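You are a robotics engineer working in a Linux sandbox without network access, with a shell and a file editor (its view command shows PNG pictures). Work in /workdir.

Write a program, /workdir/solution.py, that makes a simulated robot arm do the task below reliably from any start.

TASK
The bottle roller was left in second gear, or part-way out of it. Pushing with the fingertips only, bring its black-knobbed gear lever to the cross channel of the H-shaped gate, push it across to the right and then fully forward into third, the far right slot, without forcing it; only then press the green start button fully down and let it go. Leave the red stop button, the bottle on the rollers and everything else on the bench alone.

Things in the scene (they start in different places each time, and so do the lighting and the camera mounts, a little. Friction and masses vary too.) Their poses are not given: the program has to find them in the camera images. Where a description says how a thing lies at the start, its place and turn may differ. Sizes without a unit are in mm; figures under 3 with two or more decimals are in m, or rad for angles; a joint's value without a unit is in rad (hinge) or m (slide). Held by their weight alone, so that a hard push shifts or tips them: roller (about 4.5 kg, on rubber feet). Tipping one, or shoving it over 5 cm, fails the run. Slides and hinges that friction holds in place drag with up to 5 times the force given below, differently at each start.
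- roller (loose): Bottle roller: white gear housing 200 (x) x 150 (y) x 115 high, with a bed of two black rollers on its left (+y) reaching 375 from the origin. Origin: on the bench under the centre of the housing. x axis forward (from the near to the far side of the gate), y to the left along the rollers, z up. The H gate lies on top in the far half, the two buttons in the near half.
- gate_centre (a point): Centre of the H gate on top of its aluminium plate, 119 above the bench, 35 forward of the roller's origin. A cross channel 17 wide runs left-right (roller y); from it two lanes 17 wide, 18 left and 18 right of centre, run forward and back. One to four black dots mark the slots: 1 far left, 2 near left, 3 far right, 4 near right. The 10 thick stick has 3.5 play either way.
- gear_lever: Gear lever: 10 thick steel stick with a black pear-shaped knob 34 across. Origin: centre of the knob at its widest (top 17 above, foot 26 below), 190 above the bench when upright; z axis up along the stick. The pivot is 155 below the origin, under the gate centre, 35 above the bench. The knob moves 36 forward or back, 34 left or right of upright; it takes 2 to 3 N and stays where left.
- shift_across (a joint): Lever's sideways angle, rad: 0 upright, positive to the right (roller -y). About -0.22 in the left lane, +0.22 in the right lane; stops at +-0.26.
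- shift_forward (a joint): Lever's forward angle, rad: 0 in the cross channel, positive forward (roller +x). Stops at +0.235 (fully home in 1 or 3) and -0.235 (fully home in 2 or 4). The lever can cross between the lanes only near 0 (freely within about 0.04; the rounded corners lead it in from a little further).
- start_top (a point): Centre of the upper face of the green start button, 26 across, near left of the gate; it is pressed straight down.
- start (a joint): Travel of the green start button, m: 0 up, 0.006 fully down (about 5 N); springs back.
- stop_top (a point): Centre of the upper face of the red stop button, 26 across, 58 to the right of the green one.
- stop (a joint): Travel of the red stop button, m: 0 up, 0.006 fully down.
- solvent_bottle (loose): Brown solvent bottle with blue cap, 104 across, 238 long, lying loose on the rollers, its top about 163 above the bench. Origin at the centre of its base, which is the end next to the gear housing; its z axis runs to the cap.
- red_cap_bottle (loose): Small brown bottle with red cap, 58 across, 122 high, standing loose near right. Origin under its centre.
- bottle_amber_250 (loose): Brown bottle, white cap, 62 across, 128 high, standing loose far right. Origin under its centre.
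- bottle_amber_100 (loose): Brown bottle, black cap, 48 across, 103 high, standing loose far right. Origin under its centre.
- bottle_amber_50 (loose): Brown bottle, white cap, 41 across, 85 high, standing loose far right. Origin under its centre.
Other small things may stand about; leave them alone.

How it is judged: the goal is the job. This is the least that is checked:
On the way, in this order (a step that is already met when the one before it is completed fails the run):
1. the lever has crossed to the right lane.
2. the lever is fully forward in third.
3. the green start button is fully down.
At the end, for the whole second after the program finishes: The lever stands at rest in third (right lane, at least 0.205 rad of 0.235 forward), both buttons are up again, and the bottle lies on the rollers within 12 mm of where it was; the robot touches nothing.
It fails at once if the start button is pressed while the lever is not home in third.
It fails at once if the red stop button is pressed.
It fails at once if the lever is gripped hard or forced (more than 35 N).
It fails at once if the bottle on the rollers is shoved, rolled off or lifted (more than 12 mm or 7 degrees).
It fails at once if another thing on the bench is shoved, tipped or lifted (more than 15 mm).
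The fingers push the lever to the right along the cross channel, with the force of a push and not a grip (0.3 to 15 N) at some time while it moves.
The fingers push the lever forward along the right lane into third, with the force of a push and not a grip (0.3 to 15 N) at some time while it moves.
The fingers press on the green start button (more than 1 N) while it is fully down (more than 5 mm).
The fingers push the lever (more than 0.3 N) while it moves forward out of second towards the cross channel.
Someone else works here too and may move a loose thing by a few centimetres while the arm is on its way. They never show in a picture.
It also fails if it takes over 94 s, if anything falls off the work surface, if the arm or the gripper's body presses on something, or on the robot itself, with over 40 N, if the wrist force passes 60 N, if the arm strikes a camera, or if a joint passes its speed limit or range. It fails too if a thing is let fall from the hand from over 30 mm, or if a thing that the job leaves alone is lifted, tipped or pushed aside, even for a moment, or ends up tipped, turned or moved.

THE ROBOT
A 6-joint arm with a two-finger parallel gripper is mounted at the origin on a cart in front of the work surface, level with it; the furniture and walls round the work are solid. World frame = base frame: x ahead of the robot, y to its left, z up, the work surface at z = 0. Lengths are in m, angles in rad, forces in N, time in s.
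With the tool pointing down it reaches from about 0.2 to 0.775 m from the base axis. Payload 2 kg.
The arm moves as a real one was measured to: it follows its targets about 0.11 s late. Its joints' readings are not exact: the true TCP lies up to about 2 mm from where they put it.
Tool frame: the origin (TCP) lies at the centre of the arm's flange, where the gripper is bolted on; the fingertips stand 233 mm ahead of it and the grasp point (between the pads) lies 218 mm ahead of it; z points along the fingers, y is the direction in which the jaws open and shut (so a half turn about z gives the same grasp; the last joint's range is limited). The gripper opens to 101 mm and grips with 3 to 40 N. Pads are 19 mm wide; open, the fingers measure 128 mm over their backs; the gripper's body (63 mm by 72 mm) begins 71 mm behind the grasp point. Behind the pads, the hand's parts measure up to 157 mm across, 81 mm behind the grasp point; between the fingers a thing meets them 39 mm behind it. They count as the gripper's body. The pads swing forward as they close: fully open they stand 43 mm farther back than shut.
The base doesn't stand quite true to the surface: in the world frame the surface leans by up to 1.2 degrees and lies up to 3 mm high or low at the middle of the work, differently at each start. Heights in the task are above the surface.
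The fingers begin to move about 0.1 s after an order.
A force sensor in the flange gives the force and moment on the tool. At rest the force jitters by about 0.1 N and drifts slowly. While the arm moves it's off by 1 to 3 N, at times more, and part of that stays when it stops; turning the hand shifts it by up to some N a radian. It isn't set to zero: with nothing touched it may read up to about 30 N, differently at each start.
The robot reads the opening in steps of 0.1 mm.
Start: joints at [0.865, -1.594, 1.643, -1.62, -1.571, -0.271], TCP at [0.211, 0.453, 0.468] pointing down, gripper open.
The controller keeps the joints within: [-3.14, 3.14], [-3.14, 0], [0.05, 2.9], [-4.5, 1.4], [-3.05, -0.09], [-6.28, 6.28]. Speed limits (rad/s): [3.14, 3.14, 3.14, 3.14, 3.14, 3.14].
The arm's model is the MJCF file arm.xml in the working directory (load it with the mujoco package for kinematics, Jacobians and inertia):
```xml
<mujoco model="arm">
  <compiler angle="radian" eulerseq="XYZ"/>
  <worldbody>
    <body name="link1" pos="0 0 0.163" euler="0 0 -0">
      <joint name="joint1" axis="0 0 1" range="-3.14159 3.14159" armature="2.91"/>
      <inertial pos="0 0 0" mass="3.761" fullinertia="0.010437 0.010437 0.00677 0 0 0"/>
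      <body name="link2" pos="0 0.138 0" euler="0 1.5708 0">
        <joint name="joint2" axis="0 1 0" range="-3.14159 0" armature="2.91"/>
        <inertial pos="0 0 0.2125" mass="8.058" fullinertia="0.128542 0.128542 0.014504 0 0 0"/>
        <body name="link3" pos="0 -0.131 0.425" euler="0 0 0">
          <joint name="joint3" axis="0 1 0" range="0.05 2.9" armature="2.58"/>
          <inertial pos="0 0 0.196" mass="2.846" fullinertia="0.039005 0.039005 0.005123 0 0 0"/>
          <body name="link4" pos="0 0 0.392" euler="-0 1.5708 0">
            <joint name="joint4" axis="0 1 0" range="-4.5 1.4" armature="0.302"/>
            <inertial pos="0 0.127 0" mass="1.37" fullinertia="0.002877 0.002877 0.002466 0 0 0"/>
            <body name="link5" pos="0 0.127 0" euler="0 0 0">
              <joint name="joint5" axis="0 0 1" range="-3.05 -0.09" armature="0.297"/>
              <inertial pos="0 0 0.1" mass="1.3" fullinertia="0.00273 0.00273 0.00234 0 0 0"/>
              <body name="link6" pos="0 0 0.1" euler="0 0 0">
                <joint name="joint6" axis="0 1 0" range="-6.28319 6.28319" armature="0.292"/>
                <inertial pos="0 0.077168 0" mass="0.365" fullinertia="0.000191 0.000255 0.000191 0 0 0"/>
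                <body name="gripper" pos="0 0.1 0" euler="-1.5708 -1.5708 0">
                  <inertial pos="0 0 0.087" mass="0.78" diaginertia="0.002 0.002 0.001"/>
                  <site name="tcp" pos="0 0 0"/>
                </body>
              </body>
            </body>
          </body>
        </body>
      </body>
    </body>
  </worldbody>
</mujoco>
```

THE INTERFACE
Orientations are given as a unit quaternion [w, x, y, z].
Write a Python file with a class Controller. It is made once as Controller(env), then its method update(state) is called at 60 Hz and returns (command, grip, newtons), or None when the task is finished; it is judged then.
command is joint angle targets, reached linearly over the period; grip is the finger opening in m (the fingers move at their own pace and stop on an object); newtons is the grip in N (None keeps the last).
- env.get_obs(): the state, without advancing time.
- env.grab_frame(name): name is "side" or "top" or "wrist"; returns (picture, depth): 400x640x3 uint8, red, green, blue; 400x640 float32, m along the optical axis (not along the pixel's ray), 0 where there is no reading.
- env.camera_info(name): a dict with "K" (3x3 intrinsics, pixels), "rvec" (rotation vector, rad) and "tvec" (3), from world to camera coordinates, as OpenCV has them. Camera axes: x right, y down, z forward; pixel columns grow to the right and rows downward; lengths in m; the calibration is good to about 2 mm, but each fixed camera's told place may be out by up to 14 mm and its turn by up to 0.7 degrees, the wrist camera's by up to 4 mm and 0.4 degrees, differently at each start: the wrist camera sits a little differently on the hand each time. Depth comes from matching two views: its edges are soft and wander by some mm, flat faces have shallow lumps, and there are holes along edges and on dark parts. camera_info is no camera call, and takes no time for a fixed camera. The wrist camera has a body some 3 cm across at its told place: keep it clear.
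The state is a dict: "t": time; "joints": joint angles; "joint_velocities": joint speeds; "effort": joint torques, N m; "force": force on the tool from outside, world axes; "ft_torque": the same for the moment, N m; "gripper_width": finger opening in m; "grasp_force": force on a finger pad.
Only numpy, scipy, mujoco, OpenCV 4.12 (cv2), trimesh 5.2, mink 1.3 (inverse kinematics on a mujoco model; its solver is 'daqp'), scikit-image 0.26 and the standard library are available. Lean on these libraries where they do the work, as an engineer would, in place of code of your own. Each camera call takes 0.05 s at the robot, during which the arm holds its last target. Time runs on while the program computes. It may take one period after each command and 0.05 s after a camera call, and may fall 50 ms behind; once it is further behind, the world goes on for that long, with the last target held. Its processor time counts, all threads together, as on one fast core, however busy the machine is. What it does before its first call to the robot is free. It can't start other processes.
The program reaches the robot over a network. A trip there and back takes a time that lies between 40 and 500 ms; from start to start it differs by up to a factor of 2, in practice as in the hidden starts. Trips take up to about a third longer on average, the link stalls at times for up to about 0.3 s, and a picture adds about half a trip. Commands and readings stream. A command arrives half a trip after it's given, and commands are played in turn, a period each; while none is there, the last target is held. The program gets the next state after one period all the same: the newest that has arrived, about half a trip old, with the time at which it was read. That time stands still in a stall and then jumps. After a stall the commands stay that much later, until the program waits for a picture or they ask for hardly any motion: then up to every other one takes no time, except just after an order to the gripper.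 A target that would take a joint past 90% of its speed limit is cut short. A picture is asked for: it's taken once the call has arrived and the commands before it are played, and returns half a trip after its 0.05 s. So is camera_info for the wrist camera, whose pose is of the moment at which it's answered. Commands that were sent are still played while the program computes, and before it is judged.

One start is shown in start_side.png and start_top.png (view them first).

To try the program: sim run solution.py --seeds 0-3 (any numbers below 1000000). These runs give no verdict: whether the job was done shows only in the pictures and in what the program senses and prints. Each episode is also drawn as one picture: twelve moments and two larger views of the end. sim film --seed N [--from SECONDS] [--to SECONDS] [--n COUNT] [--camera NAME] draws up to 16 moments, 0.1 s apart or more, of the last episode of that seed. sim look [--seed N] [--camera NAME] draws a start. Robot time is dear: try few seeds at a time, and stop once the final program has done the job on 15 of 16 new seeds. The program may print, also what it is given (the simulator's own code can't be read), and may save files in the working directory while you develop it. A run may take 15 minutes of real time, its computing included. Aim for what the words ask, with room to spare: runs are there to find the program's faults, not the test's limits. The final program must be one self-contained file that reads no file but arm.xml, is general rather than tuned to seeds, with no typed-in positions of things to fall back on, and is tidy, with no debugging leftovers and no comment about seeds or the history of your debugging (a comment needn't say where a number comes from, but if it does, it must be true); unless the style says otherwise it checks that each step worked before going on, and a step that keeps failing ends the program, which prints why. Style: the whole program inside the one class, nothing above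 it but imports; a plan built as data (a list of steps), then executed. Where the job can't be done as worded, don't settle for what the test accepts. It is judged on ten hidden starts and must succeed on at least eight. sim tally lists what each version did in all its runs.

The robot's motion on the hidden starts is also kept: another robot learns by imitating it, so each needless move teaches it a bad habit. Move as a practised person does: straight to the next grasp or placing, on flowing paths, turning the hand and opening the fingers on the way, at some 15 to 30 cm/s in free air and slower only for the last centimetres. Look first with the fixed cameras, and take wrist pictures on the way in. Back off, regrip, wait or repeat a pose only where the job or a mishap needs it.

View /workdir/start_side.png

View /workdir/start_top.png

```bash
cd /workdir; ls -la; sim --help; sim run --help; sim look --help; sim film --help; nproc; python -V
```

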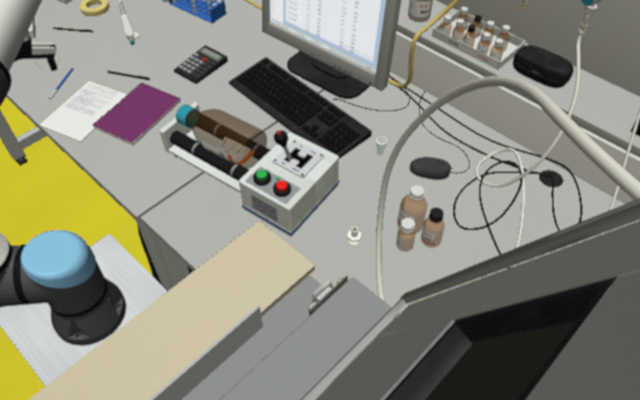

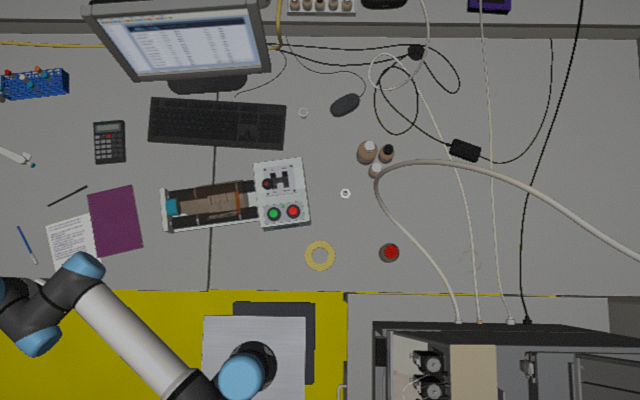

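```text
total 788
drwxr-xr-x  3 agent agent   4096 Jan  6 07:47 .
drwxr-xr-x 23 root  root    4096 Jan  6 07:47 ..
-rw-r--r--  1 agent agent   1904 Jan  1  1970 arm.xml
drwxr-xr-x  2 agent agent   4096 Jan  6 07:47 pics
-rw-r--r--  1 agent agent 378957 Jan  1  1970 start_side.png
-rw-r--r--  1 agent agent 407881 Jan  1  1970 start_top.png
usage: sim [-h] {run,look,film,tally} ...

positional arguments:
  {run,look,film,tally}

options:
  -h, --help            show this help message and exit
usage: sim run [-h] [--seeds SEEDS] [--film] program

positional arguments:
  program

options:
  -h, --help     show this help message and exit
  --seeds SEEDS
  --film
usage: sim look [-h] [--seed SEED] [--camera CAMERA]

options:
  -h, --help       show this help message and exit
  --seed SEED
  --camera CAMERA
usage: sim film [-h] [--seed SEED] [--from START] [--to STOP] [--n N]
                [--camera CAMERA]

options:
  -h, --help       show this help message and exit
  --seed SEED
  --from START
  --to STOP
  --n N
  --camera CAMERA
4
Python 3.13.15
```

```bash
cd /workdir; mkdir -p data; cat > probe.py <<'E'
import numpy as np, pickle, time, os
class Controller:
    def __init__(s, env):
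        s.env=env
    def update(s, st):
        d={'st':st}
        for n in ['top','side','wrist']:
            d[n]=(s.env.grab_frame(n), s.env.camera_info(n))
            print(n, s.env.get_obs()['t'], d[n][1])
        print(st)
        k=len([f for f in os.listdir('data') if f.startswith('p')])
        pickle.dump(d,open('data/p%d_%d.pkl'%(k,os.getpid()),'wb'))
        return None
E
sim run probe.py --seeds 0-5; ls data pics
```

```text
seed 0: ran (2.74 s)
  peaks (forces smoothed over 0.04 s; joint_speed as a share of its limit): {'wrist_N': 0.02, 'joint_speed': 0.0}
  printed:
    top 0.2667 {'K': array([[512.06001734,   0.        , 318.01224996],
           [  0.        , 512.06001734, 201.33189133],
           [  0.        ,   0.        ,   1.        ]]), 'rvec': array([ 2.12215533, -2.13051683,  0.17524924]), 'tvec': array([-0.17863554,  0.54026797,  1.56297819])}
    side 0.7083 {'K': array([[589.99441528,   0.        , 317.37152565],
           [  0.        , 589.99441528, 193.79356017],
           [  0.        ,   0.        ,   1.        ]]), 'rvec': array([ 2.25241846, -0.9885772 ,  0.32560718]), 'tvec': array([-0.48656777,  0.25890021,  1.27507762])}
    wrist 1.325 {'K': array([[340.91355764,   0.        , 315.36036042],
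           [  0.        , 340.91355764, 202.43058626],
           [  0.        ,   0.        ,   1.        ]]), 'rvec': array([-2.6845013 ,  0.59193039,  0.11859346]), 'tvec': array([-0.00535791,  0.38261209,  0.60455866])}
    {'t': 0.0, 'joints': array([ 0.864684, -1.593912,  1.643436, -1.620288, -1.5708  , -0.271344]), 'joint_velocities': array([ 0.00099038, -0.00040963, -0.00146563, -0.00153587, -0.00106087,
           -0.00025312]), 'effort': array([-1.13173674e-02, -2.17814763e+01, -2.24858785e+01, -2.41877233e+00,
           -2.47845236e-02,  1.30223487e-02]), 'force': array([  3.63788354,   6.78001987, -11.34300975]), 'ft_torque': array([ 0.15885639, -0.20502425, -0.07106788]), 'grasp_force': 0.0, 'gripper_width': 0.10074899999999999}
seed 1: ran (2.75 s)
  peaks (forces smoothed over 0.04 s; joint_speed as a share of its limit): {'wrist_N': 0.02, 'joint_speed': 0.0}
  printed:
    top 0.275 {'K': array([[512.06001734,   0.        , 318.01224996],
           [  0.        , 512.06001734, 201.33189133],
           [  0.        ,   0.        ,   1.        ]]), 'rvec': array([ 2.12990496, -2.17064597,  0.14739011]), 'tvec': array([-0.17531663,  0.49969567,  1.56799606])}
    side 0.7 {'K': array([[589.99441528,   0.        , 317.37152565],
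           [  0.        , 589.99441528, 193.79356017],
           [  0.        ,   0.        ,   1.        ]]), 'rvec': array([ 2.3082164 , -0.99358169,  0.31469524]), 'tvec': array([-0.50716065,  0.23867985,  1.29141179])}
    wrist 1.325 {'K': array([[340.91355764,   0.        , 315.36036042],
           [  0.        , 340.91355764, 202.43058626],
           [  0.        ,   0.        ,   1.        ]]), 'rvec': array([-2.68450105,  0.5919306 ,  0.11859356]), 'tvec': array([-0.00535663,  0.38261222,  0.60455809])}
    {'t': 0.0, 'joints': array([ 0.864708, -1.593888,  1.6434  , -1.620312, -1.5708  , -0.271296]), 'joint_velocities': array([-0.00052338,  0.00028463, -0.00195318,  0.00042974,  0.00129481,
            0.00162261]), 'effort': array([-4.20840150e-01, -2.09917405e+01, -2.25219082e+01, -2.44762769e+00,
            3.27675769e-03,  3.01223302e-02]), 'force': array([ 0.95108906, -6.61473839, -2.92902657]), 'ft_torque': array([-0.06464026,  0.03170712, -0.0847453 ]), 'grasp_force': 0.0, 'gripper_width': 0.10074899999999999}
seed 2: ran (2.66 s)
  peaks (forces smoothed over 0.04 s; joint_speed as a share of its limit): {'wrist_N': 0.02, 'joint_speed': 0.0}
  printed:
    top 0.2583 {'K': array([[512.06001734,   0.        , 318.01224996],
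           [  0.        , 512.06001734, 201.33189133],
           [  0.        ,   0.        ,   1.        ]]), 'rvec': array([ 2.08425669, -2.15283891,  0.16647606]), 'tvec': array([-0.17228737,  0.53343416,  1.58880296])}
    side 0.6167 {'K': array([[589.99441528,   0.        , 317.37152565],
           [  0.        , 589.99441528, 193.79356017],
           [  0.        ,   0.        ,   1.        ]]), 'rvec': array([ 2.24800348, -0.94511155,  0.33509003]), 'tvec': array([-0.4949202 ,  0.29329726,  1.27431806])}
    wrist 1.25 {'K': array([[340.91355764,   0.        , 315.36036042],
           [  0.        , 340.91355764, 202.43058626],
           [  0.        ,   0.        ,   1.        ]]), 'rvec': array([-2.68450114,  0.59193048,  0.11859344]), 'tvec': array([-0.0053562 ,  0.38261256,  0.60455783])}
    {'t': 0.0, 'joints': array([ 0.864732, -1.593888,  1.643412, -1.6203  , -1.570812, -0.271272]), 'joint_velocities': array([-0.00064379, -0.00090896,  0.00178629,  0.00051814,  0.00227618,
           -0.00126816]), 'effort': array([ 8.62275386e-02, -2.20445866e+01, -2.24738298e+01, -2.41138009e+00,
           -1.97960270e-02, -2.33409491e-02]), 'force': array([-0.27389043, -2.39635683, -9.77448882]), 'ft_torque': array([ 0.09827045,  0.12552825, -0.03279925]), 'grasp_force': 0.0, 'gripper_width': 0.10074899999999999}
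seed 3: ran (2.37 s)
  peaks (forces smoothed over 0.04 s; joint_speed as a share of its limit): {'wrist_N': 0.03, 'joint_speed': 0.0}
  printed:
    top 0.2167 {'K': array([[512.06001734,   0.        , 318.01224996],
           [  0.        , 512.06001734, 201.33189133],
           [  0.        ,   0.        ,   1.        ]]), 'rvec': array([ 2.11231458, -2.1388284 ,  0.18655504]), 'tvec': array([-0.1939086 ,  0.51718021,  1.57471878])}
    side 0.5083 {'K': array([[589.99441528,   0.        , 317.37152565],
           [  0.        , 589.99441528, 193.79356017],
           [  0.        ,   0.        ,   1.        ]]), 'rvec': array([ 2.2864856 , -0.90638127,  0.39014264]), 'tvec': array([-0.50905029,  0.22997248,  1.27076692])}
    wrist 0.9833 {'K': array([[340.91355764,   0.        , 315.36036042],
           [  0.        , 340.91355764, 202.43058626],
           [  0.        ,   0.        ,   1.        ]]), 'rvec': array([-2.68450106,  0.59193074,  0.11859333]), 'tvec': array([-0.00535746,  0.38261241,  0.60455845])}
    {'t': 0.0, 'joints': array([ 0.864708, -1.593888,  1.6434  , -1.6203  , -1.570764, -0.271296]), 'joint_velocities': array([-0.00085295,  0.00131232, -0.00011762,  0.00126611, -0.00065165,
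           -0.00129664]), 'effort': array([ 5.12109189e-01, -2.22765043e+01, -2.24675151e+01, -2.36714628e+00,
            2.57814782e-02, -4.64435982e-03]), 'force': array([3.24616032, 0.09328919, 0.51085922]), 'ft_torque': array([ 0.00052612, -0.04349935, -0.01747201]), 'grasp_force': 0.0, 'gripper_width': 0.10074899999999999}
seed 4: ran (2.22 s)
  peaks (forces smoothed over 0.04 s; joint_speed as a share of its limit): {'wrist_N': 0.03, 'joint_speed': 0.0}
  printed:
    top 0.175 {'K': array([[512.06001734,   0.        , 318.01224996],
           [  0.        , 512.06001734, 201.33189133],
           [  0.        ,   0.        ,   1.        ]]), 'rvec': array([ 2.09860754, -2.17758244,  0.18459746]), 'tvec': array([-0.17711792,  0.54166633,  1.54749826])}
    side 0.4417 {'K': array([[589.99441528,   0.        , 317.37152565],
           [  0.        , 589.99441528, 193.79356017],
           [  0.        ,   0.        ,   1.        ]]), 'rvec': array([ 2.29480431, -0.96454117,  0.34747964]), 'tvec': array([-0.513655  ,  0.25844681,  1.28804807])}
    wrist 0.8417 {'K': array([[340.91355764,   0.        , 315.36036042],
           [  0.        , 340.91355764, 202.43058626],
           [  0.        ,   0.        ,   1.        ]]), 'rvec': array([-2.68450113,  0.5919307 ,  0.11859342]), 'tvec': array([-0.00535633,  0.38261207,  0.60455805])}
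    {'t': 0.0, 'joints': array([ 0.864708, -1.593888,  1.643412, -1.620288, -1.570788, -0.271296]), 'joint_velocities': array([-2.90375893e-04,  6.47843715e-04, -9.16451680e-04, -1.11589519e-03,
           -1.50797000e-03, -5.02706015e-05]), 'effort': array([-2.99545523e-01, -2.11003966e+01, -2.25449221e+01, -2.43841468e+00,
           -4.93389299e-02, -1.76936449e-02]), 'force': array([-8.19956144, -0.78253202, -2.42463898]), 'ft_torque': array([ 0.0046594 ,  0.25280079, -0.08923138]), 'grasp_force': 0.0, 'gripper_width': 0.10074899999999999}
seed 5: ran (2.68 s)
  peaks (forces smoothed over 0.04 s; joint_speed as a share of its limit): {'wrist_N': 0.03, 'joint_speed': 0.0}
  printed:
    top 0.2417 {'K': array([[512.06001734,   0.        , 318.01224996],
           [  0.        , 512.06001734, 201.33189133],
           [  0.        ,   0.        ,   1.        ]]), 'rvec': array([ 2.08997942, -2.14722139,  0.17922605]), 'tvec': array([-0.18294643,  0.53195804,  1.57607886])}
    side 0.65 {'K': array([[589.99441528,   0.        , 317.37152565],
           [  0.        , 589.99441528, 193.79356017],
           [  0.        ,   0.        ,   1.        ]]), 'rvec': array([ 2.26867289, -0.920532  ,  0.30732772]), 'tvec': array([-0.48039378,  0.25745723,  1.28948528])}
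    wrist 1.2583 {'K': array([[340.91355764,   0.        , 315.36036042],
           [  0.        , 340.91355764, 202.43058626],
           [  0.        ,   0.        ,   1.        ]]), 'rvec': array([-2.68450102,  0.59193075,  0.11859335]), 'tvec': array([-0.00535703,  0.38261237,  0.60455818])}
    {'t': 0.0, 'joints': array([ 0.864708, -1.593912,  1.6434  , -1.620324, -1.570788, -0.271332]), 'joint_velocities': array([ 0.00055496,  0.00235834, -0.00083004, -0.00193435,  0.00029578,
           -0.00042953]), 'effort': array([-2.71695020e-02, -2.21281714e+01, -2.25134048e+01, -2.38345971e+00,
           -6.63532909e-02,  1.50825733e-02]), 'force': array([ 1.463303  , -7.94257214, -1.58490273]), 'ft_torque': array([-0.48414418, -0.15551368,  0.32686042]), 'grasp_force': 0.0, 'gripper_width': 0.10074899999999999}
6 run
data:
p0_925.pkl
p1_924.pkl
p2_921.pkl
p3_927.pkl
p4_958.pkl
p5_961.pkl

pics:
```

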